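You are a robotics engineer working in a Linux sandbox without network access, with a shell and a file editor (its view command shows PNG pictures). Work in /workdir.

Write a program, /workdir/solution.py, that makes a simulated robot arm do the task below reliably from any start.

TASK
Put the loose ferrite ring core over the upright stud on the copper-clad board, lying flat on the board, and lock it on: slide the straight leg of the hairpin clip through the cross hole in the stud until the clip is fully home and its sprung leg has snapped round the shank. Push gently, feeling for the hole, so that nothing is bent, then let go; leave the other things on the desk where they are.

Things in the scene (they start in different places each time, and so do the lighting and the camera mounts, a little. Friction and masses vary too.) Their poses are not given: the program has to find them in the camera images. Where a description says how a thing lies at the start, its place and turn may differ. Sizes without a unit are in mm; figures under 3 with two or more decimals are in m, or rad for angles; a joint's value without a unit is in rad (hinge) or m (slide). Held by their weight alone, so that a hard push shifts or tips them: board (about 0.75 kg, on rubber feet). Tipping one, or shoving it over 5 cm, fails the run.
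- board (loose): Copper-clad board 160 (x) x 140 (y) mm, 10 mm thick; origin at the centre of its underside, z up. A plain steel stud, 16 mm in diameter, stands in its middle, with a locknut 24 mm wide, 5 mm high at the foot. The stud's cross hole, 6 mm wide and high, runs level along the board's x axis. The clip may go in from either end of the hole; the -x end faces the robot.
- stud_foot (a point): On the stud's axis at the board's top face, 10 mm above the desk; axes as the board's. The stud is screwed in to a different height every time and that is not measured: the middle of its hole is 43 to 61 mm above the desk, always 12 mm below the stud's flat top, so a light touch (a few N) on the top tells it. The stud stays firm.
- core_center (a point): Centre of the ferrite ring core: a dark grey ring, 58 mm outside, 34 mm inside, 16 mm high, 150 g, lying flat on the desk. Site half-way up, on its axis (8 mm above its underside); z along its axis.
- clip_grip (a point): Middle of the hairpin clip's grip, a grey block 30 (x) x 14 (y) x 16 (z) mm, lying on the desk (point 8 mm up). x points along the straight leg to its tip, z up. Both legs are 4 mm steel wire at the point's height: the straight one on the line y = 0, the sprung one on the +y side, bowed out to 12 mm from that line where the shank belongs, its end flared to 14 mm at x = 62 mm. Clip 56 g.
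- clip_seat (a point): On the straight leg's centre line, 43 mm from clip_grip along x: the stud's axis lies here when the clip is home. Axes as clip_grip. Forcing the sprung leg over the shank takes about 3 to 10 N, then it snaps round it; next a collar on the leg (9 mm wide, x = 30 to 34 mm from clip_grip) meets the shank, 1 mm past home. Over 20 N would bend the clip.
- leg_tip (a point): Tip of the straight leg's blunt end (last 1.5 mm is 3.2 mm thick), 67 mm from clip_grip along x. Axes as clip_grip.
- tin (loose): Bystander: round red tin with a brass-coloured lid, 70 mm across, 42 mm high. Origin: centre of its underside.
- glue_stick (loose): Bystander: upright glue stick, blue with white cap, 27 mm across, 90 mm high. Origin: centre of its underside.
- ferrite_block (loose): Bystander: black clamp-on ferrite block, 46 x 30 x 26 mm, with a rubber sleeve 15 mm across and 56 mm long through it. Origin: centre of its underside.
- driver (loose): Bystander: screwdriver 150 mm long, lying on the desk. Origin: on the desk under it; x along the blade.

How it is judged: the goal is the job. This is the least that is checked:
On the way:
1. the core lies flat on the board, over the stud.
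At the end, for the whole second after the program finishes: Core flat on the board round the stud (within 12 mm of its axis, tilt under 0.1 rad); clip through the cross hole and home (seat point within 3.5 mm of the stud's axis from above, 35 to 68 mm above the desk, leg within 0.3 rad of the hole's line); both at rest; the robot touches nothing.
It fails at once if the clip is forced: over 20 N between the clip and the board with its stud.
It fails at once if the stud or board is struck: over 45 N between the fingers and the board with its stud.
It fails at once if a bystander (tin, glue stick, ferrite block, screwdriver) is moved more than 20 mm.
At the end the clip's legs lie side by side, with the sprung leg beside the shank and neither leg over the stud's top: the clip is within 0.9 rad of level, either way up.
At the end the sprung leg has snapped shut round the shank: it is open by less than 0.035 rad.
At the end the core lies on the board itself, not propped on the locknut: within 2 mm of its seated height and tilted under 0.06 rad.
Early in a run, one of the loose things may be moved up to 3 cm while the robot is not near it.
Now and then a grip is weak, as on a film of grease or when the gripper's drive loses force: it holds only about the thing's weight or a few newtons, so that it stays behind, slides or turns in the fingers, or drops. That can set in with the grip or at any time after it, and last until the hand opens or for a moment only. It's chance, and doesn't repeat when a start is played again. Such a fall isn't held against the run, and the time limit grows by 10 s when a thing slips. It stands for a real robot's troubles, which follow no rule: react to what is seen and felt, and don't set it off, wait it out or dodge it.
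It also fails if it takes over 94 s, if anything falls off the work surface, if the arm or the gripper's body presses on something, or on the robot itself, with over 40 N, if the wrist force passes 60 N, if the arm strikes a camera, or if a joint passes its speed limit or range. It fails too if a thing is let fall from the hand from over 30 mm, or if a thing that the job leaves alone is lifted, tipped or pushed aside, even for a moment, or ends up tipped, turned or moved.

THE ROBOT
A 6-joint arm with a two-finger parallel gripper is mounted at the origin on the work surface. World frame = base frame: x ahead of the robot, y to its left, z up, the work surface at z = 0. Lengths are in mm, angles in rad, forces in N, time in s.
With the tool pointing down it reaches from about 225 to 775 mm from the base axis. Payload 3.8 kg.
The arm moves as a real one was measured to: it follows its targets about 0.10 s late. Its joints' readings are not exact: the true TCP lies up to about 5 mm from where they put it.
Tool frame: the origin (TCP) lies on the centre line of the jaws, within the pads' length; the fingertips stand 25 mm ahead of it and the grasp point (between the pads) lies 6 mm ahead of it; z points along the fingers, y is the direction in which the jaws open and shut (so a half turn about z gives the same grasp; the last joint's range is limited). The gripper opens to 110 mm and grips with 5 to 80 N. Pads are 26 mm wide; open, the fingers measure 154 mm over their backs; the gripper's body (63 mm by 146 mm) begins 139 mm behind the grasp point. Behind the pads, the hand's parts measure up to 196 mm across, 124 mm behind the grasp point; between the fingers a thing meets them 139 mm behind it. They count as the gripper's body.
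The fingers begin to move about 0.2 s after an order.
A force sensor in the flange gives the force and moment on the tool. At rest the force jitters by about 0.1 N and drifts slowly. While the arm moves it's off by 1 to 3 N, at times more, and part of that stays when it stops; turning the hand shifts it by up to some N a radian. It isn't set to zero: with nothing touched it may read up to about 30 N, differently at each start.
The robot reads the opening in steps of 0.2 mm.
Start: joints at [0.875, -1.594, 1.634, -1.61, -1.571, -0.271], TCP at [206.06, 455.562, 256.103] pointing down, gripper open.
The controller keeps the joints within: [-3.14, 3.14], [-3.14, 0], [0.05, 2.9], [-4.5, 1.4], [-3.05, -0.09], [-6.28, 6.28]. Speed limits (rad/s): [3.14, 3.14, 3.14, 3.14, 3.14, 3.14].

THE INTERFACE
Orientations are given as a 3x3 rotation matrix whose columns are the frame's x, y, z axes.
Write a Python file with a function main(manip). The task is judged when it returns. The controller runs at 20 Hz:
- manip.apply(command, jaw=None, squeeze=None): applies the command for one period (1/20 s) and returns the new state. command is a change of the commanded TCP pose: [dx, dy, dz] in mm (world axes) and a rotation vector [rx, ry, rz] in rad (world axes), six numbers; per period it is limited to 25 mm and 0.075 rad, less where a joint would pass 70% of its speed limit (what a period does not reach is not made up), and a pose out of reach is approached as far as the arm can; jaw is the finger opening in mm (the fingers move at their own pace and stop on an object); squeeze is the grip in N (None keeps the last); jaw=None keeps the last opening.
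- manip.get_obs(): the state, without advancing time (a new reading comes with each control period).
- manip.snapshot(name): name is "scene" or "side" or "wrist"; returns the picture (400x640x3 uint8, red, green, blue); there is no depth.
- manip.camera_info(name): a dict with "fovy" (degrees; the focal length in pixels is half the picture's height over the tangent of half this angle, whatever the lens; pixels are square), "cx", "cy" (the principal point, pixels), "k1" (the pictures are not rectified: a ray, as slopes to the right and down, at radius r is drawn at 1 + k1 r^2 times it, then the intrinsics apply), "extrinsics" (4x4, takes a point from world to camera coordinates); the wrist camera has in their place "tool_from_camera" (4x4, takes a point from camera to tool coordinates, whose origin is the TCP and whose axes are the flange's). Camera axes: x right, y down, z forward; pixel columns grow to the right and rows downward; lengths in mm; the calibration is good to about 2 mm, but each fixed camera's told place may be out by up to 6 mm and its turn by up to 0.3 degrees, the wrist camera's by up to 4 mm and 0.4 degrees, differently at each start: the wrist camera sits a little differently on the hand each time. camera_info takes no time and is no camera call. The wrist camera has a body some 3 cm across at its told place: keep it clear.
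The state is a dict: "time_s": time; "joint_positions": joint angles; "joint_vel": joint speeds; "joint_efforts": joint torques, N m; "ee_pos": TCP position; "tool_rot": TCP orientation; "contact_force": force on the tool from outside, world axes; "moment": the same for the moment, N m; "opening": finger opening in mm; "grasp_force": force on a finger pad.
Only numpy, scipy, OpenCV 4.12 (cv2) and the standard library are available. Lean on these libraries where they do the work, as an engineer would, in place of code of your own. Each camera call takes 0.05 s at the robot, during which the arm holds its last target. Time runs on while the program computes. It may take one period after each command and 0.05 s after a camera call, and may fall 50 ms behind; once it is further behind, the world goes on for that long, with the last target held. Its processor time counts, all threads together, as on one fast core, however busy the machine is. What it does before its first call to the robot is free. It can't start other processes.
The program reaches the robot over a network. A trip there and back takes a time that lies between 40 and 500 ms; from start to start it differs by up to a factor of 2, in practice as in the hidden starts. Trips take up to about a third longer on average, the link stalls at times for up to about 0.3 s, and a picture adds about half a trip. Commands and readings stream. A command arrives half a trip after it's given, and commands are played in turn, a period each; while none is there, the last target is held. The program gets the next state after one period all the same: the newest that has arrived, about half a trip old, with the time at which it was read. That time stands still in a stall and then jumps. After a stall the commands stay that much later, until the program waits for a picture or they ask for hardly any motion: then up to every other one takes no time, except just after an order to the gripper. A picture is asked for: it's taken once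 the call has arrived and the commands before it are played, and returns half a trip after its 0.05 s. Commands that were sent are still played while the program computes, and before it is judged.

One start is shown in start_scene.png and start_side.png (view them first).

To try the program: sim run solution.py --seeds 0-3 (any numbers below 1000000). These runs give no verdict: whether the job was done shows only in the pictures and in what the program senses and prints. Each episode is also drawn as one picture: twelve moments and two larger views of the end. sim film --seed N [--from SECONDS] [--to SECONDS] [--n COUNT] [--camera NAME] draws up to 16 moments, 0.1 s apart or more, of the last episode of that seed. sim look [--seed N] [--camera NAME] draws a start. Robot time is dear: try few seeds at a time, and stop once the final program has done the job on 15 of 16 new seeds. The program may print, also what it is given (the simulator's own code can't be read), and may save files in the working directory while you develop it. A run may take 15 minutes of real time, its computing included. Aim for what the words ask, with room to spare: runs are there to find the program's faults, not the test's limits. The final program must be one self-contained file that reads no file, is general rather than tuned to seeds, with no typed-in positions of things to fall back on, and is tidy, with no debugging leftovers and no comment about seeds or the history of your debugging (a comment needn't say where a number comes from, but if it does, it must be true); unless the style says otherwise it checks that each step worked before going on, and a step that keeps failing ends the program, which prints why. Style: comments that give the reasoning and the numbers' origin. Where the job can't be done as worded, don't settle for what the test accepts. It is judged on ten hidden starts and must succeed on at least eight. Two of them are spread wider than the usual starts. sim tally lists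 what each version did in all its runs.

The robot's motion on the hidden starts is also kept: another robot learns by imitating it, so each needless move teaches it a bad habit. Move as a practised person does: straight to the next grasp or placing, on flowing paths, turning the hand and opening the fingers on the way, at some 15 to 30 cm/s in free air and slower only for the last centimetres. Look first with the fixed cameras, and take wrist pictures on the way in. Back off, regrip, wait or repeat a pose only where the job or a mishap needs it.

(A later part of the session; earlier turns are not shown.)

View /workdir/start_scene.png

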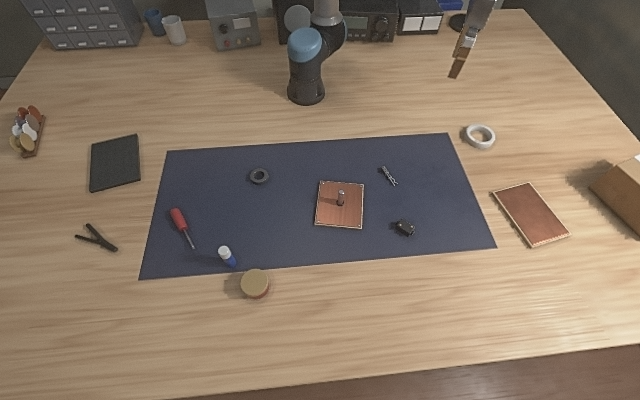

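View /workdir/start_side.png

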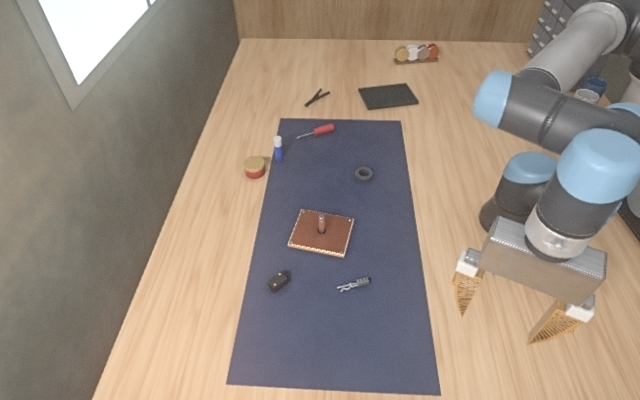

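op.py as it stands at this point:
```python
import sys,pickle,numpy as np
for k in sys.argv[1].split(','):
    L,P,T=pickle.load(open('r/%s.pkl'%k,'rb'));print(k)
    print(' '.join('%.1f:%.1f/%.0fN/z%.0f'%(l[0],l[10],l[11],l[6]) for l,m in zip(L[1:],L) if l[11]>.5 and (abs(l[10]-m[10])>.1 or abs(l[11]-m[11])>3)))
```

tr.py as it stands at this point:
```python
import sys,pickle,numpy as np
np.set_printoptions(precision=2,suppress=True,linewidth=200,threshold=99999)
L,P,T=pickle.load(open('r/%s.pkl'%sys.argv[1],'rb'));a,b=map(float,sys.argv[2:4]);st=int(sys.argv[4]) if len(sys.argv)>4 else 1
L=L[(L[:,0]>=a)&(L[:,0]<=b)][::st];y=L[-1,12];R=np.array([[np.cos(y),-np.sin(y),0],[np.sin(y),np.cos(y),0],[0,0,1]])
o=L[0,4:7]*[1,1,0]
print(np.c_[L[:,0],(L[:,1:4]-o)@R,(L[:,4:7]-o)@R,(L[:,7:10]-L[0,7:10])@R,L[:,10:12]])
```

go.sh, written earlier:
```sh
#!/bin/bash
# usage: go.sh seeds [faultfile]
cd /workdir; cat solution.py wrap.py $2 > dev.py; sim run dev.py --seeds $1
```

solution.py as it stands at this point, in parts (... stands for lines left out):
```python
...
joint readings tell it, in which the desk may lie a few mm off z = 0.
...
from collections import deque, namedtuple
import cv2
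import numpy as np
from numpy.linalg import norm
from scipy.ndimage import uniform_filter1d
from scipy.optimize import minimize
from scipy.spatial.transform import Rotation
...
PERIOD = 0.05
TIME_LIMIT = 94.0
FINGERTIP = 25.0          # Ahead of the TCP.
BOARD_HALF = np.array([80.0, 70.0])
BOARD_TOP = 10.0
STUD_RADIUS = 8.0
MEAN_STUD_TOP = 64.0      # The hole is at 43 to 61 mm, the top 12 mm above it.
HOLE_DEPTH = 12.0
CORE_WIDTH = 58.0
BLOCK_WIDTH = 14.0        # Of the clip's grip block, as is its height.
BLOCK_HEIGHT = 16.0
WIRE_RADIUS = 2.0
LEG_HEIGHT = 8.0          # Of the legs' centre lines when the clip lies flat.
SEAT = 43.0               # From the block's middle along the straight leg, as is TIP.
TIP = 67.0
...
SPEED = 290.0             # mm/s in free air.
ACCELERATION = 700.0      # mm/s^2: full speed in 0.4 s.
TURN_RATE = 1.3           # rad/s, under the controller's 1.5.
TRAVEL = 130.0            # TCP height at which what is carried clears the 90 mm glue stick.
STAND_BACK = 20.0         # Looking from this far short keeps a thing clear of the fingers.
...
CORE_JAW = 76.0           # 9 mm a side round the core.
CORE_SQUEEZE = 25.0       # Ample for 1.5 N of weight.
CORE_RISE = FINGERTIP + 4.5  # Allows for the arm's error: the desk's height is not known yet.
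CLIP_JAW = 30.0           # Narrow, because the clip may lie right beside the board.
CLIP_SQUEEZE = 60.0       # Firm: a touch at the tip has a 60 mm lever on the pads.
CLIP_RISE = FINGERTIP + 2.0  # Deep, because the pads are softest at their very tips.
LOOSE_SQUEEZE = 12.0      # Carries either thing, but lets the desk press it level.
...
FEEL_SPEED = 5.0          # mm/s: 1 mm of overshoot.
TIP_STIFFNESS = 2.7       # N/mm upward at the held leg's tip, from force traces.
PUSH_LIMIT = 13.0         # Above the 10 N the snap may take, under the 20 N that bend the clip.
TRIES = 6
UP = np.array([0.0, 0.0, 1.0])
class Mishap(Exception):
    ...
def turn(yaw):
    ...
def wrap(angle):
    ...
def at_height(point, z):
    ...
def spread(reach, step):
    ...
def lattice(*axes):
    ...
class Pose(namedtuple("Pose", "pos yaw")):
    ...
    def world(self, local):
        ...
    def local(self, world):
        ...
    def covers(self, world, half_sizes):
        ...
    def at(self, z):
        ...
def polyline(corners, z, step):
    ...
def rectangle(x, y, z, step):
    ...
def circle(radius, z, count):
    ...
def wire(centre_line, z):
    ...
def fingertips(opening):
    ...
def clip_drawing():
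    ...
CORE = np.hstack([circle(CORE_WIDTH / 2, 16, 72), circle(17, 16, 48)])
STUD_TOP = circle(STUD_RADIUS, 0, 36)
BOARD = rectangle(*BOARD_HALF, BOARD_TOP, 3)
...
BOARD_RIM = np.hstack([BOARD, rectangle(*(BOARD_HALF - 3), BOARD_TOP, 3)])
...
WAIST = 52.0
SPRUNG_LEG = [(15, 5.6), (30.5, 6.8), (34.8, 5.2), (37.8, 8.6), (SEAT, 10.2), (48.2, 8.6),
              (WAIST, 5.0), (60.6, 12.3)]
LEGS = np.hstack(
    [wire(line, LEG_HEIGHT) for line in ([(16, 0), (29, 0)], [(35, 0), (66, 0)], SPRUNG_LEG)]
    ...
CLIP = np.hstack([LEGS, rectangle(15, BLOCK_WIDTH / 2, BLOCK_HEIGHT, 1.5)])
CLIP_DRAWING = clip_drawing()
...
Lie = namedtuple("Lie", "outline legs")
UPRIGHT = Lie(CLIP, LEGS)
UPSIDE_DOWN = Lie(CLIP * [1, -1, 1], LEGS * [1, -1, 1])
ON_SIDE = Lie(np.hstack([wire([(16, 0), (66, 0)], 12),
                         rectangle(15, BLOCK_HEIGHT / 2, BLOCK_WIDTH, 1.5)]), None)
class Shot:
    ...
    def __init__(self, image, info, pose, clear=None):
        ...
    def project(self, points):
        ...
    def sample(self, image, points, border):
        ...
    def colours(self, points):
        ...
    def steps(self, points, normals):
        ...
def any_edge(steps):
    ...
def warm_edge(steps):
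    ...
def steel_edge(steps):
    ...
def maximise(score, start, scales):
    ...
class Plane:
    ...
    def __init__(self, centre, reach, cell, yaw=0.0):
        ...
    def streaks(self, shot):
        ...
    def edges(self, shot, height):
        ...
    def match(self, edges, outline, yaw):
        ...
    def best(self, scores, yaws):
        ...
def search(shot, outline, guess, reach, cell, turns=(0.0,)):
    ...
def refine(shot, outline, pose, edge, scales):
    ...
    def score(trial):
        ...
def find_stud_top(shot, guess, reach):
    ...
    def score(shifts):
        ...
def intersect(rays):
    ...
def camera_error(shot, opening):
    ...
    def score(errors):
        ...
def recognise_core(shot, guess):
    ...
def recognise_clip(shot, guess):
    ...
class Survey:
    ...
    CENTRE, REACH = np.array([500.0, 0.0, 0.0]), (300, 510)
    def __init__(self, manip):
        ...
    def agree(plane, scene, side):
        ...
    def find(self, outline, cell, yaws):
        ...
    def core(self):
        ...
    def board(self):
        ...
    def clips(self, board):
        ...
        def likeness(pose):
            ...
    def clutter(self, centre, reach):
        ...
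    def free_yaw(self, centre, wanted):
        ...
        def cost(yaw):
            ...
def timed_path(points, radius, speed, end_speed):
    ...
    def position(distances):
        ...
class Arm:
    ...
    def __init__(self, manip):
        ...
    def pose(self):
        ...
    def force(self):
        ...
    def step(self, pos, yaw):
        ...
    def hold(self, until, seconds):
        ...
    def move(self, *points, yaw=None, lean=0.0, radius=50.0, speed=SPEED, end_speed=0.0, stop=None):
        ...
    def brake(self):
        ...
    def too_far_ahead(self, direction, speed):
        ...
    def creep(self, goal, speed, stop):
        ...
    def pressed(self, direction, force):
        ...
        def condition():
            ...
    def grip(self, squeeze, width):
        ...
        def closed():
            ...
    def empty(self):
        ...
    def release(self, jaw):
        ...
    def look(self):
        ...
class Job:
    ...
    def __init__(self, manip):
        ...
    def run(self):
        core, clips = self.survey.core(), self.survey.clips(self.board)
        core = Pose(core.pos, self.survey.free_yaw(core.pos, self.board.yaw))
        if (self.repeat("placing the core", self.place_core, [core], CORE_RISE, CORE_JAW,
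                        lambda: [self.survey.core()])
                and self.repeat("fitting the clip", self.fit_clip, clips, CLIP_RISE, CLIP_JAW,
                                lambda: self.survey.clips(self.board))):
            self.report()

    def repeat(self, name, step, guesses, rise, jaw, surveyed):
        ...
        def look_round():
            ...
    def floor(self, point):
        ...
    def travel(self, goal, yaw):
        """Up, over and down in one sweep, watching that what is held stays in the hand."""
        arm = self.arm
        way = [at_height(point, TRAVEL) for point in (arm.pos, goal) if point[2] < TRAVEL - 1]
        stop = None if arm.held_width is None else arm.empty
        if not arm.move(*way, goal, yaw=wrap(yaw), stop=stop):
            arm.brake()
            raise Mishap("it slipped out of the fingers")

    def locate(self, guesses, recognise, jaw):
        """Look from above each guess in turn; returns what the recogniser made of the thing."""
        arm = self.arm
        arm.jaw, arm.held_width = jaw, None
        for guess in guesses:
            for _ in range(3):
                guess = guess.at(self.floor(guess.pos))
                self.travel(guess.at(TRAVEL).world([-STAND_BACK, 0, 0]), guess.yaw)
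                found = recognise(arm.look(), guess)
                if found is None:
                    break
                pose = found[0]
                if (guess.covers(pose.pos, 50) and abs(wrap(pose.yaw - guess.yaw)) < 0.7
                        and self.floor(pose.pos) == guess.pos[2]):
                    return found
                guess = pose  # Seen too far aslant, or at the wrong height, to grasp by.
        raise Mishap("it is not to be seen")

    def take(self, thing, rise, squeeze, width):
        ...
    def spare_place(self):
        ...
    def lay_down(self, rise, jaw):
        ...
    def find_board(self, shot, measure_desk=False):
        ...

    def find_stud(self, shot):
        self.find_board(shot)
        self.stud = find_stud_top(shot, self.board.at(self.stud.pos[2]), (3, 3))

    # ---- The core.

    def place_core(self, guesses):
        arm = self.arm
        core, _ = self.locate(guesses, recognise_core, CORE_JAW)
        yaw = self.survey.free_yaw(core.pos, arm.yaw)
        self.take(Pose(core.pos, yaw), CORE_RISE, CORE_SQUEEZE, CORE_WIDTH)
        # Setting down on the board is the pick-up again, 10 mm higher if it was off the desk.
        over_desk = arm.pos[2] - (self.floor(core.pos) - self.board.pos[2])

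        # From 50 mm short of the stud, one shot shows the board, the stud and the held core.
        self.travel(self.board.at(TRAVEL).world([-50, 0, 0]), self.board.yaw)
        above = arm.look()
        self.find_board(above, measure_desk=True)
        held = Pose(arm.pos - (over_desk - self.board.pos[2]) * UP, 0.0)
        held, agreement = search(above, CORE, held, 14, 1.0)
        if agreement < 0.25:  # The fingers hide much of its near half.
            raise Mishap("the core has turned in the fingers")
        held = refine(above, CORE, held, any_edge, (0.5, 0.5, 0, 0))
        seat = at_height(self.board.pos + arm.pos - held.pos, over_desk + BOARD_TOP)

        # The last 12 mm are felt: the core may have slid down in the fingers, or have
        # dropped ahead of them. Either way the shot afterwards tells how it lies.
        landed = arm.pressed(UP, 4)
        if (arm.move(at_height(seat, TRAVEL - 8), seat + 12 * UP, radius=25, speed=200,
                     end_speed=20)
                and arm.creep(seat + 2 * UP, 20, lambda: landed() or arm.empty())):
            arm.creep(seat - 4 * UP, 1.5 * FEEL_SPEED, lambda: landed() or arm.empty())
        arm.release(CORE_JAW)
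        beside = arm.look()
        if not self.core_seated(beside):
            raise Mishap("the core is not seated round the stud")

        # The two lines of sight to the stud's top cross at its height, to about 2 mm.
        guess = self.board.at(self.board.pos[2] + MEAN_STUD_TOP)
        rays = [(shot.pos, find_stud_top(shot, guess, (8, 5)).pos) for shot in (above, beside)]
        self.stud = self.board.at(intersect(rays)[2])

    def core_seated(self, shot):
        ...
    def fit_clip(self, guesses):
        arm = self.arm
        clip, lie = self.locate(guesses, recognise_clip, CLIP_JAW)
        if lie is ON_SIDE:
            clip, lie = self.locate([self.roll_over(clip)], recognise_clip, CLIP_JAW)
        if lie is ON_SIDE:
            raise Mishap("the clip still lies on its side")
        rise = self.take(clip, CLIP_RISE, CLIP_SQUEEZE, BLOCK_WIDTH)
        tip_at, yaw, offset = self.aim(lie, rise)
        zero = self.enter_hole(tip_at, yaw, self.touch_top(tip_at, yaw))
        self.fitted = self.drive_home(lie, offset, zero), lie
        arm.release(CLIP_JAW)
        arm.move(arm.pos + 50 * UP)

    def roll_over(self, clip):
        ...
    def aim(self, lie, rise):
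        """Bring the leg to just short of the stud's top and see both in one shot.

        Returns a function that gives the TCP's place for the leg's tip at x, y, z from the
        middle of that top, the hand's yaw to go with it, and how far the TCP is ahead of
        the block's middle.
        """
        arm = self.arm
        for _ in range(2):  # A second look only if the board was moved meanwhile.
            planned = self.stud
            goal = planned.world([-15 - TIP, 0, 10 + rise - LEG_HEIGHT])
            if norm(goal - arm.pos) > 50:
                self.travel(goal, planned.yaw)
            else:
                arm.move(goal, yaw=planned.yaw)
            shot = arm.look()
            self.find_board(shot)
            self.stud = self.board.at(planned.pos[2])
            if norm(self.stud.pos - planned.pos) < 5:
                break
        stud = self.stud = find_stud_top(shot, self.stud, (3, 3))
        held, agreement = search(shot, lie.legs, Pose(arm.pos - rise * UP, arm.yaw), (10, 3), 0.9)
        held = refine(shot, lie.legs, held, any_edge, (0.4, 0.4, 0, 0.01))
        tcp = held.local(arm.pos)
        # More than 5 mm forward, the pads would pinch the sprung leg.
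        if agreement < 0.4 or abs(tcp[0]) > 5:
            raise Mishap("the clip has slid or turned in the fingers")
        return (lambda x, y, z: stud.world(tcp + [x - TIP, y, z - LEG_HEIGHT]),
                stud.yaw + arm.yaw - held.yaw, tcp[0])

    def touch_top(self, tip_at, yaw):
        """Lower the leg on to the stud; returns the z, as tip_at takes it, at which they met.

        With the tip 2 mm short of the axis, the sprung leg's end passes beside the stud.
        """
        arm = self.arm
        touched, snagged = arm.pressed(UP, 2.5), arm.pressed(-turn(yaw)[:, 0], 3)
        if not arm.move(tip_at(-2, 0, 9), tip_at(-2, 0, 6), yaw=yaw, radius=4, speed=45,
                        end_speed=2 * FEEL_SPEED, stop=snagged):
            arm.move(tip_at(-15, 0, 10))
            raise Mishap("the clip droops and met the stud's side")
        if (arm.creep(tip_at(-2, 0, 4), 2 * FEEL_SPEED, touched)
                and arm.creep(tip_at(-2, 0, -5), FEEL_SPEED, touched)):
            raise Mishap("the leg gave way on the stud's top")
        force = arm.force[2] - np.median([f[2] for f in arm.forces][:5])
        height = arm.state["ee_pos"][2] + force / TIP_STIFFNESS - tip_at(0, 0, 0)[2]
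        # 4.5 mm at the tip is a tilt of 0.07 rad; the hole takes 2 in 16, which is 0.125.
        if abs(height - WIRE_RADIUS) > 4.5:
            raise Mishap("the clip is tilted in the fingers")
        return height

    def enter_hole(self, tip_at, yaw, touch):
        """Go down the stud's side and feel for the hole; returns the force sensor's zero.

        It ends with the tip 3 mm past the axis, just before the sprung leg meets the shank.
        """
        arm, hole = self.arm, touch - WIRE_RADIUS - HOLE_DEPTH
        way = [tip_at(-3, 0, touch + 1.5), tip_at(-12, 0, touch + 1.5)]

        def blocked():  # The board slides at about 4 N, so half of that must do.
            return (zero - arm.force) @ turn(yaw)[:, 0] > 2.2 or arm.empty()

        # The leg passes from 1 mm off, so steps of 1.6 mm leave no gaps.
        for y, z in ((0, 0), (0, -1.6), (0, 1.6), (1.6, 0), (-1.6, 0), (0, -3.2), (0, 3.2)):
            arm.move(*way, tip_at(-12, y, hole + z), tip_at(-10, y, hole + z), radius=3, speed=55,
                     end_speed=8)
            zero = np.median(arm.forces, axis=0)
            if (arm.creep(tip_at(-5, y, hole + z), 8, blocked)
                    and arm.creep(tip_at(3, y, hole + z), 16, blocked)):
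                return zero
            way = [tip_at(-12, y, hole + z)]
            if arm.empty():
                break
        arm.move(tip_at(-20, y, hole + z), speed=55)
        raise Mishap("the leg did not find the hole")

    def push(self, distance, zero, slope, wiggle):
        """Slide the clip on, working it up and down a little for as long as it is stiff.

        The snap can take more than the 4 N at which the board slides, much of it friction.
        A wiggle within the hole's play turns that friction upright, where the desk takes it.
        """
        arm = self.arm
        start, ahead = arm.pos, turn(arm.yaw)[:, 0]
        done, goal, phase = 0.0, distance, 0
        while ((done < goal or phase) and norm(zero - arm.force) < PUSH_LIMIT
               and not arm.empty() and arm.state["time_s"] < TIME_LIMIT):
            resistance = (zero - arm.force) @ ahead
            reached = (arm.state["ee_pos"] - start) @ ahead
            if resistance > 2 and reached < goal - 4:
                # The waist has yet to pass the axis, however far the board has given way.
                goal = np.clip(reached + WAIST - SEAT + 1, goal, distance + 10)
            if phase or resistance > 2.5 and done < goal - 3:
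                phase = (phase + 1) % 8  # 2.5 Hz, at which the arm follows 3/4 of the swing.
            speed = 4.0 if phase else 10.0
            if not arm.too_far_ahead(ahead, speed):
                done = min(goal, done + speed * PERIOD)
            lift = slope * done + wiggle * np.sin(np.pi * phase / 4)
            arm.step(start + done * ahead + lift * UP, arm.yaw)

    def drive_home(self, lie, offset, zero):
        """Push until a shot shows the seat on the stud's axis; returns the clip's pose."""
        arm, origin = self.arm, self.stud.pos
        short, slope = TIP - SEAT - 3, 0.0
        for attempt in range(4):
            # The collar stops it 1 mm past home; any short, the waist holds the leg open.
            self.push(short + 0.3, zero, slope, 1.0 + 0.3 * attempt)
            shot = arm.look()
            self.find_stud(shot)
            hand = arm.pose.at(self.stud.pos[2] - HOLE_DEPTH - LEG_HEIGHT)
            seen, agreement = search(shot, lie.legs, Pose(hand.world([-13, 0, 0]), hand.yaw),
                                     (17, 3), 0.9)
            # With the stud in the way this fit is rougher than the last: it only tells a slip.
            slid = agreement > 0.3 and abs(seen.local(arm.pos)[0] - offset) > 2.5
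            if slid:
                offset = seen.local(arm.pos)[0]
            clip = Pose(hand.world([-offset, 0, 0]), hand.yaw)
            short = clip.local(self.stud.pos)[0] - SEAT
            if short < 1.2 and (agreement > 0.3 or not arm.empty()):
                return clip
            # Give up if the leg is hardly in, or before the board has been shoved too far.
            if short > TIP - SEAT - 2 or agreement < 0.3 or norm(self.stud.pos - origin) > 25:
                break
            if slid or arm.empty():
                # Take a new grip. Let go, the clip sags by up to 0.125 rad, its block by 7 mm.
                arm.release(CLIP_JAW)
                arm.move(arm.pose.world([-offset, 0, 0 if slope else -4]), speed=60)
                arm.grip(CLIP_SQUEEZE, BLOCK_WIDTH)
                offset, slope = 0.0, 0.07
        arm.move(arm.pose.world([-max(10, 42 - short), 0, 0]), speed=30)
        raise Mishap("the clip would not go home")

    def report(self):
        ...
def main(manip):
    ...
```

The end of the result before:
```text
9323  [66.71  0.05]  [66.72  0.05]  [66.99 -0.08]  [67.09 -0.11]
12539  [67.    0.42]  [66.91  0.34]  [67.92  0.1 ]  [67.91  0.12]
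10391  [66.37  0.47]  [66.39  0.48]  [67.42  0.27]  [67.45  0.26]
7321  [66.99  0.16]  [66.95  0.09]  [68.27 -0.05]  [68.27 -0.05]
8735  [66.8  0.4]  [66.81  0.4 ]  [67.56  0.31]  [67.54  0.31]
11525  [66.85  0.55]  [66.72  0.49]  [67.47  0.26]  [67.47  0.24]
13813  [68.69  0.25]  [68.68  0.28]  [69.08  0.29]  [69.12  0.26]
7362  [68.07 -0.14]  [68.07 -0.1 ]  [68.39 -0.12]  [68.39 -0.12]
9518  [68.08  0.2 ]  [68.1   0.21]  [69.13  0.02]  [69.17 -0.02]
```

```bash
cd /workdir; cat > edlib.py <<'E'
s=open('solution.py').read()
def rep(a,b):
    global s
    assert s.count(a)==1,(s.count(a),a)
    s=s.replace(a,b)
def between(a,b,new):
    global s
    i=s.index(a);j=s.index(b,i) if b else len(s);s=s[:i]+new+s[j:]
def save(): open('solution.py','w').write(s)
E
cat > ed.py <<'E'
from edlib import *
rep('''        held = refine(shot, lie.legs, held, any_edge, (0.4, 0.4, 0, 0.01))
''','''        # The pads square the clip to the hand. Only the legs' ends are fitted finely: they
        # are what must meet the hole, and the fingers' shadow does not reach them.
        held = refine(shot, lie.legs[:, lie.legs[0, :, 0] > WAIST], held, any_edge, (0.4, 0.4, 0, 0))
''')
rep('''        return (lambda x, y, z: stud.world(tcp + [x - TIP, y, z - LEG_HEIGHT]),
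                stud.yaw + arm.yaw - held.yaw, tcp[0])''','''        return (lambda x, y, z: stud.world(tcp + [x - TIP, y, z - LEG_HEIGHT])), tcp[0]''')
rep('''        middle of that top, the hand's yaw to go with it, and how far the TCP is ahead of
        the block's middle.''','''        middle of that top, and how far the TCP is ahead of the block's middle.''')
rep('''        tip_at, yaw, offset = self.aim(lie, rise)
        zero = self.enter_hole(tip_at, yaw, self.touch_top(tip_at, yaw))''','''        tip_at, offset = self.aim(lie, rise)
        zero = self.enter_hole(tip_at, self.touch_top(tip_at))''')
rep('def touch_top(self, tip_at, yaw):','def touch_top(self, tip_at):')
rep('''        arm = self.arm
        touched, snagged''','''        arm, yaw = self.arm, self.stud.yaw
        touched, snagged''')
rep('def enter_hole(self, tip_at, yaw, touch):','def enter_hole(self, tip_at, touch):')
rep('@ turn(yaw)[:, 0] > 2.2','@ turn(arm.yaw)[:, 0] > 2.2')
rep('short + 0.3,','short + 0.5,')
rep('WAIST - SEAT + 1,','WAIST - SEAT + 1.3,')
rep('''        seat = at_height(self.board.pos + arm.pos - held.pos, over_desk + BOARD_TOP)
''','''        # The stud's top is nearer the core than the board is, so a tilt of the camera
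        # matters less; seen from almost straight above, so does its unknown height.
        guess = self.board.at(self.board.pos[2] + MEAN_STUD_TOP)
        top = find_stud_top(above, guess, (6, 5))
        seat = at_height(top.pos + arm.pos - held.pos, over_desk + BOARD_TOP)
''')
rep('''        guess = self.board.at(self.board.pos[2] + MEAN_STUD_TOP)
        rays = [(shot.pos, find_stud_top(shot, guess, (8, 5)).pos) for shot in (above, beside)]
''','''        rays = [(above.pos, top.pos), (beside.pos, find_stud_top(beside, top, (8, 5)).pos)]
''')
save()
E
python3 ed.py
cat > f1.py <<'E'
# fault injection: (stage, periods into it, kind)
_PLAN={9323:[('place_core','travel',22,'drop'),('fit_clip','travel',26,'drop')],
       12539:[('fit_clip','push',1,'weak')],
       10391:[('fit_clip','travel',20,'blip')],
       7321:[('place_core','move',9,'drop2'),('fit_clip','touch_top',1,'weak')]}
def _fault(s,c,j,q):
    st=_stack();F=s.F
    if 'plan' not in F:F.update(plan=list(_PLAN.get(s.key,[])),n=0,on=None)
    closed=j is not None and j in (46.,2.,4.)
    if not closed:F['on']=None;F['n']=0
    if F['plan'] and closed and F['on'] is None:
        a,b,n,kind=F['plan'][0]
        if a in st and b in st and (kind!='drop2' or 'travel' not in st and 'take' not in st):
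            F['n']+=1
            if F['n']>=n:F['on']=[kind,0];F['plan'].pop(0);F['n']=0;print('FAULT',kind,s.p)
    if F['on']:
        kind=F['on'][0];F['on'][1]+=1;t=F['on'][1];w=j+12
        if kind.startswith('drop') and t<=5:j=w+1.5
        if kind=='weak':j=w-.22
        if kind=='blip' and t<=3:j=w-.02
    return c,j,q
E
./go.sh 5-8 f1.py
```

```text
seed 5: ran (77.68 s, 2.74 s of it while the program computed)
  peaks (forces smoothed over 0.04 s; joint_speed as a share of its limit): {'wrist_N': 13.36, 'joint_speed': 0.42}
  printed:
          camera_error [ 3.08  0.03 -2.15] | core 0.92 [ 440.1  -100.55    0.  ]@-0.200
      5.0 take open 55.4
      6.1 FAULT drop [554.24  -4.47 130.  ]
          board 0.80 | stud_top 7.87 [ 2.12 -0.42] | board 0.45 | core_seated 0.22 [-1.07  2.28]
      8.6 place_core 0.28
      8.6 Mishap in placing the core: the core is not seated round the stud.
          core 0.86 [575.31  61.02  12.13]@-0.200 | core 0.92 [571.02  64.55   2.13]@-0.200
     14.2 take open 53.1
          board 0.60 | stud_top 6.85 [ 0.01 -0.64] | board 0.45 | core_seated 0.69 [1.57 0.71] | stud_top 8.01 [ 1.63 -1.02]
     18.4 place_core 0.56 [677.75  17.62   1.44]@-0.178 top 58.8 land -1.0
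          clip 0.72 48 [417.02 371.3    1.44]@0.061 up
     22.5 take open 9.3
     23.8 FAULT drop [514.82 187.07 130.  ]
     24.6 aim
     24.6 Mishap in fitting the clip: it slipped out of the fingers.
          clip 0.44 120 | clip 0.73 120 [562.36  45.27   1.44]@1.367 down | clip 0.79 48 [562.52  44.05   1.44]@1.376 down
     31.7 take open 9.3
          board 0.65 | stud_top 9.47 [-0.64 -0.07]
     34.7 aim [ 0.69  0.08 27.  ] 0.72
          touch_top 
     37.1 Mishap in fitting the clip: the leg gave way on the stud's top.
          lay_down  | clip 0.73 48 [ 316.94 -123.06    1.44]@-0.378 down
     42.7 take open 9.3
          board 0.68 | stud_top 9.47 [-0.62 -0.09]
     45.1 aim [ 0.84  0.39 27.  ] 0.72
          touch_top -2.83 1.81
     47.4 Mishap in fitting the clip: the clip is tilted in the fingers.
          lay_down  | clip 0.74 48 [ 316.68 -123.19    1.44]@-0.377 down
     53.0 take open 9.3
          board 0.68 | stud_top 9.58 [-0.62 -0.06]
     55.5 aim [ 0.65  1.21 27.  ] 0.73
          touch_top 
     58.0 Mishap in fitting the clip: the leg gave way on the stud's top.
          lay_down  | clip 0.73 48 [ 317.51 -123.35    1.44]@-0.375 down
     63.6 take open 9.3
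          board 0.81 | stud_top 9.61 [-0.69 -0.02]
     66.0 aim [ 0.69  0.41 27.  ] 0.71
          touch_top -2.33 1.91 | enter_hole 0 1.60 | push 21.50 26.43 | board 0.48 | stud_top 7.06 [-0.34 -0.09]
     75.0 drive_home 0 -0.23 0.69 0.54 board [-5.2   0.09]
          board 0.58 | stud_top 6.55 [-0.04  0.17]
     76.3 Done: the core is seated and the clip is home.
     76.3 report 0.48 [43.46  0.65]
     76.3 key 9323
seed 6: ran (25.08 s, 0.64 s of it while the program computed)
  peaks (forces smoothed over 0.04 s; joint_speed as a share of its limit): {'wrist_N': 15.14, 'joint_speed': 0.3}
  printed:
          camera_error [-0.21  0.24  0.94] | core 0.89 [456.4  410.24   0.  ]@-0.100
      4.0 take open 55.4
          board 0.71 | stud_top 6.50 [-1.36  0.49] | board 0.56 | core_seated 0.62 [-1.49  2.69] | stud_top 8.25 [-3.34 -1.38]
      9.1 place_core 0.60 [565.8   53.25   3.51]@-0.093 top 73.1 land -1.4
          clip 0.72 48 [ 602.99 -187.88    3.51]@-0.682 up
     12.5 take open 11.4
          board 0.96 | stud_top 9.62 [-0.66 -0.56]
     14.7 aim [ 0.21 -0.4  27.  ] 0.59
          touch_top 1.65 2.64 | enter_hole 0 0
     18.0 FAULT weak [501.47  59.69  83.27]
          push 21.50 26.88 | board 0.60 | stud_top 6.12 [-0.44 -0.57]
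     22.3 drive_home 0 -1.86 4.12 0.40 board [-0.11  1.02]
          board 0.70 | stud_top 6.90 [-0.43 -0.84]
     23.7 Done: the core is seated and the clip is home.
     23.7 report 0.48 [43.23 -1.82]
     23.7 key 12539
seed 7: ran (65.33 s, 1.05 s of it while the program computed)
  peaks (forces smoothed over 0.04 s; joint_speed as a share of its limit): {'wrist_N': 16.45, 'joint_speed': 0.27}
  printed:
          camera_error [-0.51 -1.75 -0.9 ] | core 0.94 [396.98 278.22   0.  ]@-0.300
      4.3 take open 55.4
          board 0.71 | stud_top 7.19 [-0.05 -0.31] | board 0.54 | core_seated 0.59 [0.58 1.46] | stud_top 8.19 [ 1.37 -1.81]
      8.8 place_core 0.52 [572.51 102.96   3.06]@-0.224 top 59.7 land -1.0
          clip 0.72 48 [ 644.49 -192.87    3.06]@-0.006 up
     12.7 take open 11.4
     13.7 FAULT blip [592.75 -85.92 130.  ]
          board 0.86 | stud_top 9.07 [-0.16 -0.09]
     15.3 aim [ 0.59 -0.44 27.  ] 0.73
          touch_top 
     17.8 Mishap in fitting the clip: the leg gave way on the stud's top.
          lay_down  | clip 0.74 48 [331.87 -73.38   3.06]@-0.202 up
     23.3 take open 8.7
          board 0.86 | stud_top 9.19 [-0.26 -0.12]
     25.4 aim [ 0.32 -0.38 27.  ] 0.69
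          touch_top 
     27.8 Mishap in fitting the clip: the leg gave way on the stud's top.
          lay_down  | clip 0.71 48 [332.13 -73.45   3.06]@-0.210 up
     33.3 take open 8.7
          board 0.87 | stud_top 9.16 [-0.19 -0.09]
     35.5 aim [-0.01 -0.42 27.  ] 0.70
          touch_top -0.86 1.60 | enter_hole -1.60 0 | push 21.50 21.50 | board 0.66 | stud_top 8.85 [-0.13  0.05]
     47.2 drive_home 0 30.93 -0.01 0.73 board [-31.43   0.19]
     47.2 Mishap in fitting the clip: the clip would not go home.
          lay_down  | clip 0.73 48 [330.42 -80.11   3.06]@-0.245 up
     52.7 take open 8.7
          board 0.85 | stud_top 9.07 [-0.21 -0.08]
     54.9 aim [ 0.19 -0.34 27.  ] 0.68
          touch_top 1.58 1.91 | enter_hole 0 1.60 | push 21.50 22.11 | board 0.58 | stud_top 6.26 [-0.6  -0.08]
     62.5 drive_home 0 -0.23 0.19 0.54 board [-0.87  1.12]
          board 0.68 | stud_top 5.02 [-0.25 -0.18]
     64.0 Done: the core is seated and the clip is home.
     64.0 report 0.44 [42.07 -4.81]
     64.0 key 10391
seed 8: ran (42.66 s, 0.91 s of it while the program computed)
  peaks (forces smoothed over 0.04 s; joint_speed as a share of its limit): {'wrist_N': 27.9, 'joint_speed': 0.4}
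  printed:
          camera_error [-0.67 -1.99  0.65] | core 0.92 [ 489.61 -114.84    0.  ]@0.300
      5.3 take open 54.8
          board 0.69 | stud_top 7.12 [-1.22  1.31]
      7.6 FAULT drop2 [543.95 111.59 113.65]
          board 0.58 | core_seated 0.65 [-0.37  5.23]
      8.9 place_core 0.56
      8.9 Mishap in placing the core: the core is not seated round the stud.
          core 0.79 [546.76 116.63  10.57]@0.300
     13.6 take open 54.8
          board 0.71 | stud_top 7.27 [-1.05  1.3 ] | board 0.56 | core_seated 0.62 [-0.81  1.09] | stud_top 4.29 [-2.09  0.2 ]
     18.3 place_core 0.55 [548.6  111.13   1.13]@0.275 top 69.9 land -1.4
          clip 0.68 48 [359.78 405.88   1.13]@0.048 up
     22.0 take open 11.4
          board 0.89 | stud_top 9.91 [-0.6   0.64]
     24.4 aim [-0.22 -0.09 27.  ] 0.72
     24.4 FAULT weak [469.69  88.85 100.03]
          touch_top 
     26.8 Mishap in fitting the clip: the leg gave way on the stud's top.
          lay_down  | clip 0.74 48 [333.72 -67.05   1.13]@-0.192 up
     31.9 take open 11.4
          board 0.90 | stud_top 9.97 [-0.55  0.65]
     33.9 aim [ 0.29 -0.06 27.  ] 0.71
          touch_top 3.81 3.40 | enter_hole 0 0 | push 21.50 22.08 | board 0.59 | stud_top 6.61 [-0.44  0.25]
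     39.8 drive_home 0 -0.02 0.29 0.55 board [-1.07  1.51]
          board 0.70 | stud_top 5.58 [-0.53  0.28]
     41.3 Done: the core is seated and the clip is home.
     41.3 report 0.42 [43.41 -1.14]
     41.3 key 7321
seed 5 drawn, picture: /workdir/pics/film_42_5.png
seed 6 drawn, picture: /workdir/pics/film_42_6.png
seed 7 drawn, picture: /workdir/pics/film_42_7.png
seed 8 drawn, picture: /workdir/pics/film_42_8.png
4 run
```

```bash
cd /workdir; cat solution.py > ex2.py; cat >> ex2.py <<'E'
def main(m):
    J=Job(m);a=J.arm;J.board=J.board.at(2.)
    g=J.survey.clips(J.board)[0].at(2.)
    a.jaw=76;J.travel(g.at(TRAVEL).world([-20,0,0]),g.yaw);a.hold(lambda:False,.3);a.look()
    a.jaw=30;a.hold(lambda:False,.5)
    c,_=J.locate([g],recognise_clip,30)
    a.move(c.world([0,0,60]),c.world([0,0,32]),yaw=c.yaw);a.hold(lambda:False,.4);f=a.force[2]
    a.creep(c.world([0,0,18]),4,lambda:a.force[2]-f>2);z=a.state['ee_pos'][2]+(a.force[2]-f)/8-25;print('desk',z,a.camera_error);c=c.at(z)
    def t(x,r,q=60,dy=0):
        a.move(c.world([x,0,r]),yaw=c.yaw+dy,speed=80);a.jaw=2;a.squeeze=q;a.hold(lambda:False,.65);o=a.state['opening'];a.release(20);return '%.1f'%o
    for x in (0,-2.5,2):
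        print('x',x,[(r,t(x,r)) for r in (25.5,26,27,28,29,30,31,33)])
    for q in (20,35,80):
        print('q',q,[(r,t(0,r,q)) for r in (26,27,28,30)])
E
sim run ex2.py --seeds 5,7
```

```text
seed 5: ran (50.83 s, 0.35 s of it while the program computed)
  peaks (forces smoothed over 0.04 s; joint_speed as a share of its limit): {'wrist_N': 9.11, 'joint_speed': 0.27}
  printed:
    desk 1.9750275977536695 [ 4.55122036  0.17358086 -2.96676618]
    x 0 [(25.5, '11.4'), (26, '11.4'), (27, '11.4'), (28, '11.4'), (29, '11.2'), (30, '11.2'), (31, '11.0'), (33, '10.8')]
    x -2.5 [(25.5, '11.4'), (26, '11.4'), (27, '11.4'), (28, '11.2'), (29, '11.2'), (30, '11.2'), (31, '13.3'), (33, '6.0')]
    x 2 [(25.5, '9.7'), (26, '9.5'), (27, '9.3'), (28, '8.9'), (29, '8.7'), (30, '8.3'), (31, '7.7'), (33, '6.4')]
    q 20 [(26, '11.8'), (27, '11.8'), (28, '11.6'), (30, '11.4')]
    q 35 [(26, '11.0'), (27, '10.8'), (28, '10.6'), (30, '10.2')]
    q 80 [(26, '8.3'), (27, '7.9'), (28, '7.5'), (30, '6.6')]
seed 7: ran (55.21 s, 0.37 s of it while the program computed)
  peaks (forces smoothed over 0.04 s; joint_speed as a share of its limit): {'wrist_N': 8.05, 'joint_speed': 0.23}
  printed:
    desk 2.445053532276045 [-0.46964323 -1.74638271 -0.55953599]
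    x 0 [(25.5, '11.4'), (26, '11.4'), (27, '11.4'), (28, '11.4'), (29, '8.5'), (30, '8.1'), (31, '7.7'), (33, '6.4')]
    x -2.5 [(25.5, '9.5'), (26, '9.5'), (27, '9.1'), (28, '8.9'), (29, '8.5'), (30, '8.1'), (31, '7.7'), (33, '6.4')]
    x 2 [(25.5, '9.7'), (26, '9.5'), (27, '9.3'), (28, '8.9'), (29, '8.7'), (30, '8.3'), (31, '7.7'), (33, '6.4')]
    q 20 [(26, '11.8'), (27, '11.8'), (28, '11.6'), (30, '11.4')]
    q 35 [(26, '11.0'), (27, '10.8'), (28, '10.6'), (30, '10.2')]
    q 80 [(26, '8.3'), (27, '7.9'), (28, '7.5'), (30, '6.6')]
seed 5 drawn, picture: /workdir/pics/film_44_5.png
seed 7 drawn, picture: /workdir/pics/film_44_7.png
2 run
```

```bash
cd /workdir; python3 op.py 9323,10391; python3 - <<'E'
import pickle,numpy as np
np.set_printoptions(precision=1,suppress=True,linewidth=250)
for k,ts in (('9323',(34.7,45.1,55.5,66)),('10391',(15.3,25.4,35.5,54.9)),('7321',(24.4,33.9))):
    L,P,T=pickle.load(open('r/%s.pkl'%k,'rb'))
    for t in ts:
        A=L[(L[:,0]>t-.06)&(L[:,0]<t+3.3)];z0=A[1,6]-8;f0=A[1,9];y=A[1,12];m=A[:,13:16]@[-np.sin(y),np.cos(y),0];m=m-m[1];A=A[8::2];m=m[8::2]
        print(k,t,A[0,10]);print(' z',A[:,6]-z0);print(' F',A[:,9]-f0);print(' M',-m/.06)
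E
python3 tr.py 10391 37.5 47.3 3
```

```text
9323
4.9:55.6/24N/z29 5.0:55.4/25N/z29 5.1:53.7/25N/z29 6.4:56.9/3N/z130 14.0:57.1/2N/z32 14.1:53.1/25N/z32 22.4:10.4/55N/z28 22.4:9.3/60N/z28 24.1:12.9/8N/z130 31.6:10.4/55N/z28 31.6:9.5/60N/z28 31.7:9.3/60N/z28 31.8:10.8/32N/z28 31.8:11.6/25N/z28 38.9:12.5/12N/z108 42.5:10.4/53N/z28 42.6:9.3/60N/z28 42.9:9.1/60N/z29 43.4:9.3/60N/z117 43.6:9.1/60N/z130 44.4:9.3/60N/z129 44.6:9.1/60N/z103 46.6:9.3/60N/z79 47.8:9.1/60N/z83 48.0:9.3/60N/z115 48.2:9.1/60N/z130 49.2:12.5/12N/z108 52.9:10.4/53N/z28 52.9:9.3/60N/z28 53.2:9.1/60N/z28 54.0:9.7/45N/z130 54.0:12.9/8N/z130 54.1:13.3/5N/z130 54.1:8.7/60N/z130 54.2:8.1/60N/z130 54.2:7.9/61N/z130 59.8:12.0/12N/z108 60.8:12.2/12N/z32 63.4:10.4/53N/z28 63.5:9.3/60N/z28
10391
4.1:59.3/1N/z29 4.2:55.4/25N/z29 9.2:56.2/2N/z52 12.6:11.4/60N/z30 14.2:11.8/27N/z130 14.2:13.3/5N/z130 14.2:13.7/2N/z130 14.3:13.3/4N/z130 14.3:11.4/60N/z130 14.5:10.4/37N/z130 14.6:11.4/24N/z130 14.7:11.6/23N/z130 17.1:11.4/23N/z82 19.4:12.4/12N/z110 23.1:11.8/21N/z30 23.2:8.7/60N/z30 24.5:10.6/25N/z130 24.6:12.4/11N/z130 24.6:12.5/10N/z130 29.4:12.2/12N/z110 33.1:11.8/21N/z30 33.2:8.7/60N/z30 48.8:12.2/12N/z110 48.9:12.4/12N/z109 52.5:13.5/2N/z30 52.6:8.7/60N/z30 62.9:13.5/2N/z71
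9323 34.7 11.58
 z [ 7.2  5.2  3.5  2.5  1.7  1.2  0.7  0.2 -0.3 -0.8 -1.3 -1.8 -2.3 -2.8 -3.2 -3.7 -4.2 -4.7 -5.2 -5.7 -6.2 -6.7 -5.2  1.9 15.8 31.9 45.2 48.6 48.9]
 F [ 0.1 -0.6 -0.2  0.3  0.1 -0.1 -0.   0.  -0.  -0.1 -0.2  0.   0.2  0.6  0.2  0.   0.1  0.2  0.2  0.3 -0.3  0.4 -0.8 -1.9 -1.5  0.1  2.6  0.5  0.8]
 M [ 0.   1.4 -0.  -0.1  0.1  0.1  0.1 -0.1 -0.4  0.1  0.1  0.1  0.3  0.3 -0.1  0.2  0.1 -0.  -0.1 -0.3  0.   0.3 -0.2  0.4  3.   3.7  2.4  0.6  0.2]
9323 45.1 9.071000000000002
 z [ 7.2  5.3  3.5  2.5  1.7  1.3  0.8  0.3 -0.2 -0.8 -1.3 -1.7 -2.2 -2.6 -3.1 -3.6 -4.  -4.5 -5.  -5.4 -5.9 -5.8 -2.   8.4 24.8 40.5 47.8 48.9 49. ]
 F [-0.1 -0.5 -0.3  0.3  0.2 -0.   0.2  0.3  0.2  0.  -0.   0.1  0.4  1.   1.6  1.8  2.2  2.6  3.1  3.6  4.2  3.  -2.1 -1.8 -0.6  1.2  0.  -0.2 -0.7]
 M [ 0.4  1.1  0.5  0.6  0.2 -0.2  0.   0.1  0.3  0.3  0.4 -0.   0.1  0.2  0.6 -0.2  0.1 -0.1 -0.9 -0.6 -1.1  1.6  0.8  1.   3.5  4.1  1.5  0.6  0.6]
9323 55.5 7.913
 z [ 7.   5.   3.3  2.2  1.5  1.   0.6  0.2 -0.3 -0.8 -1.3 -1.8 -2.3 -2.8 -3.3 -3.8 -4.3 -4.7 -5.2 -5.7 -6.1 -6.6 -5.1  1.4 14.5 31.6 44.3 48.5]
 F [ 0.9  0.9  0.7  0.7  1.5  1.3  1.3  0.4  0.6  0.8  0.8  0.3  0.2  0.4  0.5  1.   1.   1.5  1.7  1.7  1.9  1.9 -0.2 -2.8 -1.3 -0.5  1.1  0.2]
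 M [-25.8 -15.8 -19.5 -19.  -17.6 -16.2 -12.1   0.1   0.3   0.3   0.6  -0.    0.3   0.2   0.1   0.5   0.2   0.2   0.6   0.6   0.2   0.4   2.   -1.4   2.6   3.4   3.2   0.3]
9323 66 9.264
 z [  7.5   7.1   5.2   3.5   2.5   1.7   1.3   0.8   0.3  -0.3  -0.8  -1.2  -1.7  -2.2  -2.7  -3.1  -3.6  -4.   -4.5  -5.   -5.4  -5.5  -3.6  -3.   -5.9 -10.8 -15.8 -18.1 -18.4]
 F [-0.   0.2 -0.6 -1.1 -1.  -0.3 -0.2 -0.4 -0.2 -0.2  0.1  0.1  0.6  0.5  1.3  1.7  1.9  2.1  2.4  3.2  3.6  2.8  1.3  0.8  0.7 -0.6 -1.2 -0.7 -0.7]
 M [-0.7  0.5  1.5  0.  -0.6  0.2  0.4 -0.1  0.  -0.   0.2  0.3  0.1  0.1  0.2  0.2  0.2 -0.2 -0.3 -0.3 -1.   5.1  3.9 -1.  -0.7 -0.1 -0.9  0.6  0.1]
10391 15.3 11.58
 z [ 7.2  5.4  3.6  2.6  1.8  1.3  0.8  0.3 -0.2 -0.7 -1.2 -1.7 -2.2 -2.7 -3.2 -3.7 -4.2 -4.7 -5.1 -5.7 -6.2 -6.7 -5.8 -0.  12.2 28.7 41.4 45.9]
 F [ 0.5  0.3  0.5  0.3 -0.1 -0.5  0.1  0.2  0.4  0.   0.3  0.3 -0.   0.2  0.5  0.6  0.4  0.3  0.4  0.4 -0.2  0.4 -0.  -1.4 -1.   0.2  1.5  1.3]
 M [-0.2  1.5 -0.  -0.3 -0.3 -0.3  0.1 -0.  -0.2 -0.1  0.2 -0.2 -0.3 -0.3 -0.3 -0.1 -0.1  0.2  0.4  0.4  0.3  0.4  0.   0.2  0.7  1.3  1.4  0.6]
10391 25.4 12.545
 z [ 7.2  5.5  3.6  2.5  1.8  1.3  0.8  0.3 -0.2 -0.7 -1.2 -1.7 -2.2 -2.7 -3.2 -3.7 -4.2 -4.7 -5.2 -5.7 -6.2 -6.6 -5.8 -0.  12.2 28.7 41.4 45.9 46.4]
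 F [-1.  -0.9 -0.7 -0.8 -1.  -0.2 -0.5 -0.3 -0.7 -0.7 -0.3 -0.7 -0.5 -0.5 -0.5 -0.6 -0.7 -0.6 -0.4 -0.3 -0.2 -0.6 -0.9 -2.2 -1.8 -0.3  0.8 -2.1 -1.8]
 M [ 0.3  1.7  0.4  0.1 -0.  -0.1  0.   0.1  0.1  0.1  0.5  0.3  0.3  0.4  0.5  0.2  0.5  0.5  0.4  0.4  0.3  0.7  0.2  0.2  1.2  1.9  1.9  0.8  0.3]
10391 35.5 8.685
 z [  7.2   5.5   3.6   2.5   1.8   1.3   0.8   0.4  -0.1  -0.6  -1.   -1.5  -2.   -2.5  -2.9  -3.4  -3.9  -4.1  -2.4  -1.4  -3.7  -8.5 -13.5 -16.5 -16.9 -16.9 -16.9 -17.1 -17.1]
 F [-0.3 -0.8 -0.1  0.2  0.2  0.1  0.6  0.8  1.2  1.6  2.   2.4  2.5  2.9  3.3  4.   4.   3.5  1.9  1.7  0.5  0.8  0.3  0.   0.4 -0.4 -0.4 -0.3  0.2]
 M [  0.2   1.6   0.3   0.2   0.2  -0.1  -0.3   0.1  -0.3  -0.8  -0.6  -1.1  -0.8  -1.1  -0.7  -1.6  -1.8   1.9   6.2   2.4  -1.3  -0.2  -0.3   0.1  -0.1  -0.3 -10.  -22.9 -20.5]
10391 54.9 8.685
 z [  7.2   5.4   3.6   2.5   1.8   1.3   0.8   0.4  -0.1  -0.6  -1.1  -1.5  -1.8  -0.    0.9  -1.3  -6.  -11.1 -14.  -14.4 -14.4 -14.4 -14.6 -14.4 -14.4 -14.4 -15.  -15.8 -16. ]
 F [0.9 0.  0.6 1.1 0.6 1.  1.4 1.7 1.9 2.3 3.1 3.1 3.  1.3 0.7 0.8 0.9 1.  0.4 1.  0.7 0.2 0.8 0.8 1.2 0.8 1.  0.2 0.4]
 M [ -0.    1.6  -0.2  -0.1  -0.1  -0.1  -0.2  -0.3  -0.6  -0.7  -0.5  -1.    2.4   3.4  -0.2  -1.8  -0.4  -0.4   0.1  -0.1  -0.1  -6.3 -15.8  -7.5   2.7   1.3  -2.1  -0.1  -0.3]
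7321 24.4 13.703
 z [ 6.9  4.8  3.3  2.3  1.7  1.1  0.7  0.2 -0.3 -0.8 -1.3 -1.8 -2.3 -2.8 -3.3 -3.8 -4.3 -4.8 -5.3 -5.8 -6.3 -6.7 -4.5  3.7 17.6 31.  37.1 38.  38.1]
 F [ 0.7  0.1  0.4  0.1  0.5  0.7  0.7  0.7  0.7  1.   1.1  0.8  1.2  0.9  0.9  0.8  1.   1.1  0.5  1.   0.8  0.3 -0.8 -0.6 -0.6  0.5  1.3 -0.   0.6]
 M [ 0.7  1.1  0.4  0.2 -0.  -0.  -0.  -0.1  0.3  0.1  0.1  0.1  0.4  0.3  0.6  0.7  0.8  0.7  0.6  0.6  0.7  0.6 -0.1  1.3  3.4  3.8  0.8 -0.2 -0.1]
7321 33.9 11.386999999999999
 z [  7.    4.9   3.3   2.3   1.7   1.2   0.8   0.4   0.1   1.6   3.    1.7  -2.8  -8.  -11.5 -12.1 -12.2 -12.2 -12.2 -12.2 -12.2 -12.2 -12.2 -12.2 -12.2 -12.2 -12.2 -12.2 -12.2]
 F [-0.3 -0.3 -0.1 -0.8 -0.5  1.   2.   3.7  4.3 -0.2 -0.2  1.  -0.  -0.9 -1.1 -0.1 -0.5 -0.5 -0.7 -0.6 -0.4 -0.8 -0.9 -0.6 -0.1 -0.7  0.4 -0.2 -0.3]
 M [ 0.7  1.2  0.1 -0.  -0.1 -0.1 -0.2 -0.7  1.2  2.1  0.2 -1.9 -0.3 -1.2  0.4  0.1  0.2 -0.1  0.1 -0.1  0.2 -0.3 -0.1 -0.   0.  -0.1  0.4 -0.1  0.1]
[[ 37.52  -1.58  -0.02  81.58   0.     0.    79.8    0.     0.     0.     8.69  60.04]
 [ 37.67  -9.05  -0.02  81.92  -0.4    0.03  80.2    2.14  -0.18  -1.31   8.69  60.05]
 [ 37.82 -10.15  -0.02  74.53  -5.72  -0.    82.31   1.9   -0.07  -2.36   8.69  60.06]
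 [ 37.97  -9.24  -0.02  67.19  -9.87   0.01  77.72   0.61  -0.16  -3.65   8.69  60.06]
 [ 38.12  -7.35  -0.02  66.88  -9.89  -0.05  70.18   1.03   0.1   -3.76   8.69  60.06]
 [ 38.27  -6.15  -0.02  66.88  -8.08  -0.07  66.92   1.26   0.31  -4.11   8.69  60.06]
 [ 38.42  -4.95  -0.02  66.88  -6.72  -0.04  66.83   0.37  -0.28  -4.39   8.69  60.06]
 [ 38.57  -3.75  -0.02  66.88  -5.82  -0.04  66.68  -2.37  -0.5   -4.26   8.69  60.07]
 [ 38.72  -8.78  -0.02  66.8   -4.81  -0.02  66.59  -2.44  -0.05  -3.82   8.69  60.07]
 [ 38.87  -8.15  -0.02  65.28  -6.37  -0.03  66.71   1.52  -0.19  -4.1    8.69  60.06]
 [ 39.02  -6.95  -0.02  65.28  -9.08  -0.03  65.66   1.3    0.15  -4.91   8.69  60.06]
 [ 39.17  -5.75  -0.02  65.28  -7.52  -0.05  65.26   1.42   0.16  -4.04   8.69  60.06]
 [ 39.32  -4.55  -0.02  65.28  -6.32  -0.05  65.23   0.88  -0.02  -4.44   8.69  60.06]
 [ 39.47  -3.35  -0.02  65.28  -5.13  -0.04  65.22   0.3   -0.06  -4.27   8.69  60.06]
 [ 39.62  -3.18  -0.02  65.28  -4.43  -0.04  64.97  -3.49  -0.23  -3.97   8.69  60.07]
 [ 39.77 -10.1   -0.02  66.46  -3.41  -0.01  64.99  -1.88  -0.51  -3.52   8.69  60.07]
 [ 39.92  -7.75  -0.02  68.48  -7.6   -0.07  65.44   1.03  -0.92  -4.11   8.69  60.06]
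 [ 40.07  -6.55  -0.02  68.48  -8.4   -0.05  68.22   1.64  -0.2   -3.67   8.69  60.06]
 [ 40.22  -5.35  -0.02  68.48  -7.08  -0.04  68.46   1.68   0.21  -4.27   8.69  60.06]
 [ 40.37  -4.15  -0.02  68.48  -5.91  -0.04  68.44   1.07  -0.12  -4.56   8.69  60.06]
 [ 40.52  -3.15  -0.02  68.48  -4.71  -0.04  68.44   0.92  -0.47  -4.82   8.69  60.06]
 [ 40.67  -0.75  -0.02  68.48  -3.64  -0.05  68.4   -0.38  -0.41  -4.66   8.69  60.07]
 [ 40.82  -0.    -0.02  68.48  -2.32  -0.02  68.18  -2.69   0.05  -4.18   8.69  60.07]
 [ 40.97  -7.84  -0.01  68.47  -0.24  -0.02  68.22  -1.72  -0.26  -4.33   8.69  60.07]
 [ 41.12  -8.15   1.58  66.88  -4.62  -0.06  68.37   1.74  -0.72  -3.91   8.69  60.06]
 [ 41.27  -6.95   1.58  66.88  -9.02   1.12  67.35   0.56  -0.12  -3.87   8.69  60.06]
 [ 41.42  -5.75   1.58  66.88  -7.52   1.51  66.85   1.18  -0.45  -3.97   8.69  60.06]
 [ 41.57  -4.55   1.58  66.88  -6.3    1.55  66.84   0.24  -0.37  -4.27   8.69  60.06]
 [ 41.72  -3.35   1.58  66.88  -5.12   1.57  66.84   0.73  -0.18  -4.66   8.69  60.06]
 [ 41.87  -1.55   1.58  66.88  -3.92   1.55  66.84   1.12  -0.33  -4.73   8.69  60.06]
 [ 42.02   0.85   1.58  66.88  -2.53   1.56  66.84   0.66  -0.43  -5.54   8.69  60.06]
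 [ 42.17   3.25   1.58  66.88  -0.45   1.58  66.74  -2.78  -0.45  -4.13   8.69  60.07]
 [ 42.32   4.08   1.58  66.88   1.66   1.59  66.58  -3.05  -0.88  -4.13   8.69  60.07]
 [ 42.47  -3.29   1.58  66.88   3.77   1.58  66.61  -2.38  -0.09  -4.45   8.69  60.07]
 [ 42.62 -10.13   0.27  66.88  -0.25   1.54  66.79   1.9    0.49  -4.46   8.69  60.06]
 [ 42.77  -7.75  -1.62  66.88  -7.61   1.19  66.83   0.39   0.5   -4.41   8.69  60.06]
 [ 42.92  -6.55  -1.62  66.88  -8.48  -1.33  66.89   1.1   -0.61  -4.7    8.69  60.06]
 [ 43.07  -5.35  -1.62  66.88  -7.1   -1.64  66.85   0.83  -0.03  -3.96   8.69  60.06]
 [ 43.22  -4.15  -1.62  66.88  -5.91  -1.65  66.84   0.72   0.49  -4.41   8.69  60.06]
 [ 43.36  -3.15  -1.62  66.88  -4.79  -1.64  66.84   0.26   0.07  -4.48   8.69  60.06]
 [ 43.36  -0.75  -1.62  66.88  -4.79  -1.64  66.84   0.26   0.07  -4.48   8.69  60.06]
 [ 43.67   1.65  -1.62  66.88  -3.39  -1.66  66.84   0.14  -0.03  -5.17   8.69  60.06]
 [ 43.82   3.25  -1.62  66.88  -2.73  -1.63  66.85   0.47  -0.21  -4.59   8.69  60.06]
 [ 43.97   4.85  -1.62  66.88  -0.47  -1.64  66.84   0.76  -0.1   -5.16   8.69  60.06]
 [ 44.12   5.35  -1.62  66.88   1.91  -1.64  66.84   0.55  -0.17  -4.4    8.69  60.06]
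 [ 44.27   6.85  -1.62  66.88   3.86  -1.64  66.66  -2.9   -0.59  -4.01   8.69  60.07]
 [ 44.42   8.35  -1.62  66.88   4.99  -1.63  66.57  -2.89  -0.16  -3.57   8.69  60.07]
 [ 44.57   9.85  -1.62  66.88   6.48  -1.62  66.58  -2.67  -0.4   -4.45   8.69  60.07]
 [ 44.72  11.35  -1.62  66.88   7.97  -1.61  66.58  -3.08  -0.36  -4.92   8.69  60.07]
 [ 44.87  12.85  -1.62  66.88   9.48  -1.6   66.59  -3.07  -0.02  -4.16   8.69  60.07]
 [ 45.02  14.35  -1.62  66.88  10.97  -1.6   66.57  -3.1   -0.37  -4.46   8.69  60.07]
 [ 45.17  15.85  -1.62  66.88  12.49  -1.6   66.6   -2.95  -0.26  -4.74   8.69  60.07]
 [ 45.32  17.35  -1.62  66.88  13.99  -1.6   66.59  -2.69  -0.07  -4.03   8.69  60.07]
 [ 45.47  18.85  -1.62  66.88  15.5   -1.6   66.6   -3.18  -0.55  -3.77   8.69  60.07]
 [ 45.62  20.35  -1.62  66.88  16.97  -1.6   66.58  -2.5   -0.26  -4.09   8.69  60.07]
 [ 45.77  21.85  -1.62  66.88  18.5   -1.59  66.61  -2.86   0.21  -4.6    8.69  60.07]
 [ 45.92  23.35  -1.62  66.88  19.98  -1.6   66.58  -2.66  -0.23  -3.91   8.69  60.07]
 [ 46.07  24.85  -1.62  66.88  21.48  -1.62  66.58  -2.89  -0.38  -4.1    8.69  60.07]
 [ 46.22  26.35  -1.62  66.88  22.96  -1.6   66.57  -3.24  -0.1   -4.41   8.69  60.07]
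 [ 46.37  26.35  -1.62  66.88  24.49  -1.59  66.58  -3.17  -0.18  -4.27   8.69  60.07]
 [ 46.82  24.25  -1.62  66.88  25.78  -1.6   66.59  -2.73  -0.42  -4.62   8.69  60.07]
 [ 46.97  20.13  -1.62  66.88  25.11  -1.6   66.69   1.06  -0.74  -5.11   8.69  60.06]
 [ 47.12  16.01  -1.62  66.88  21.52  -1.66  66.78   0.93   0.02  -4.47   8.69  60.06]
 [ 47.27  15.28  -1.62  70.39  17.47  -1.64  66.84   1.34  -0.23  -4.28   8.69  60.06]]
```

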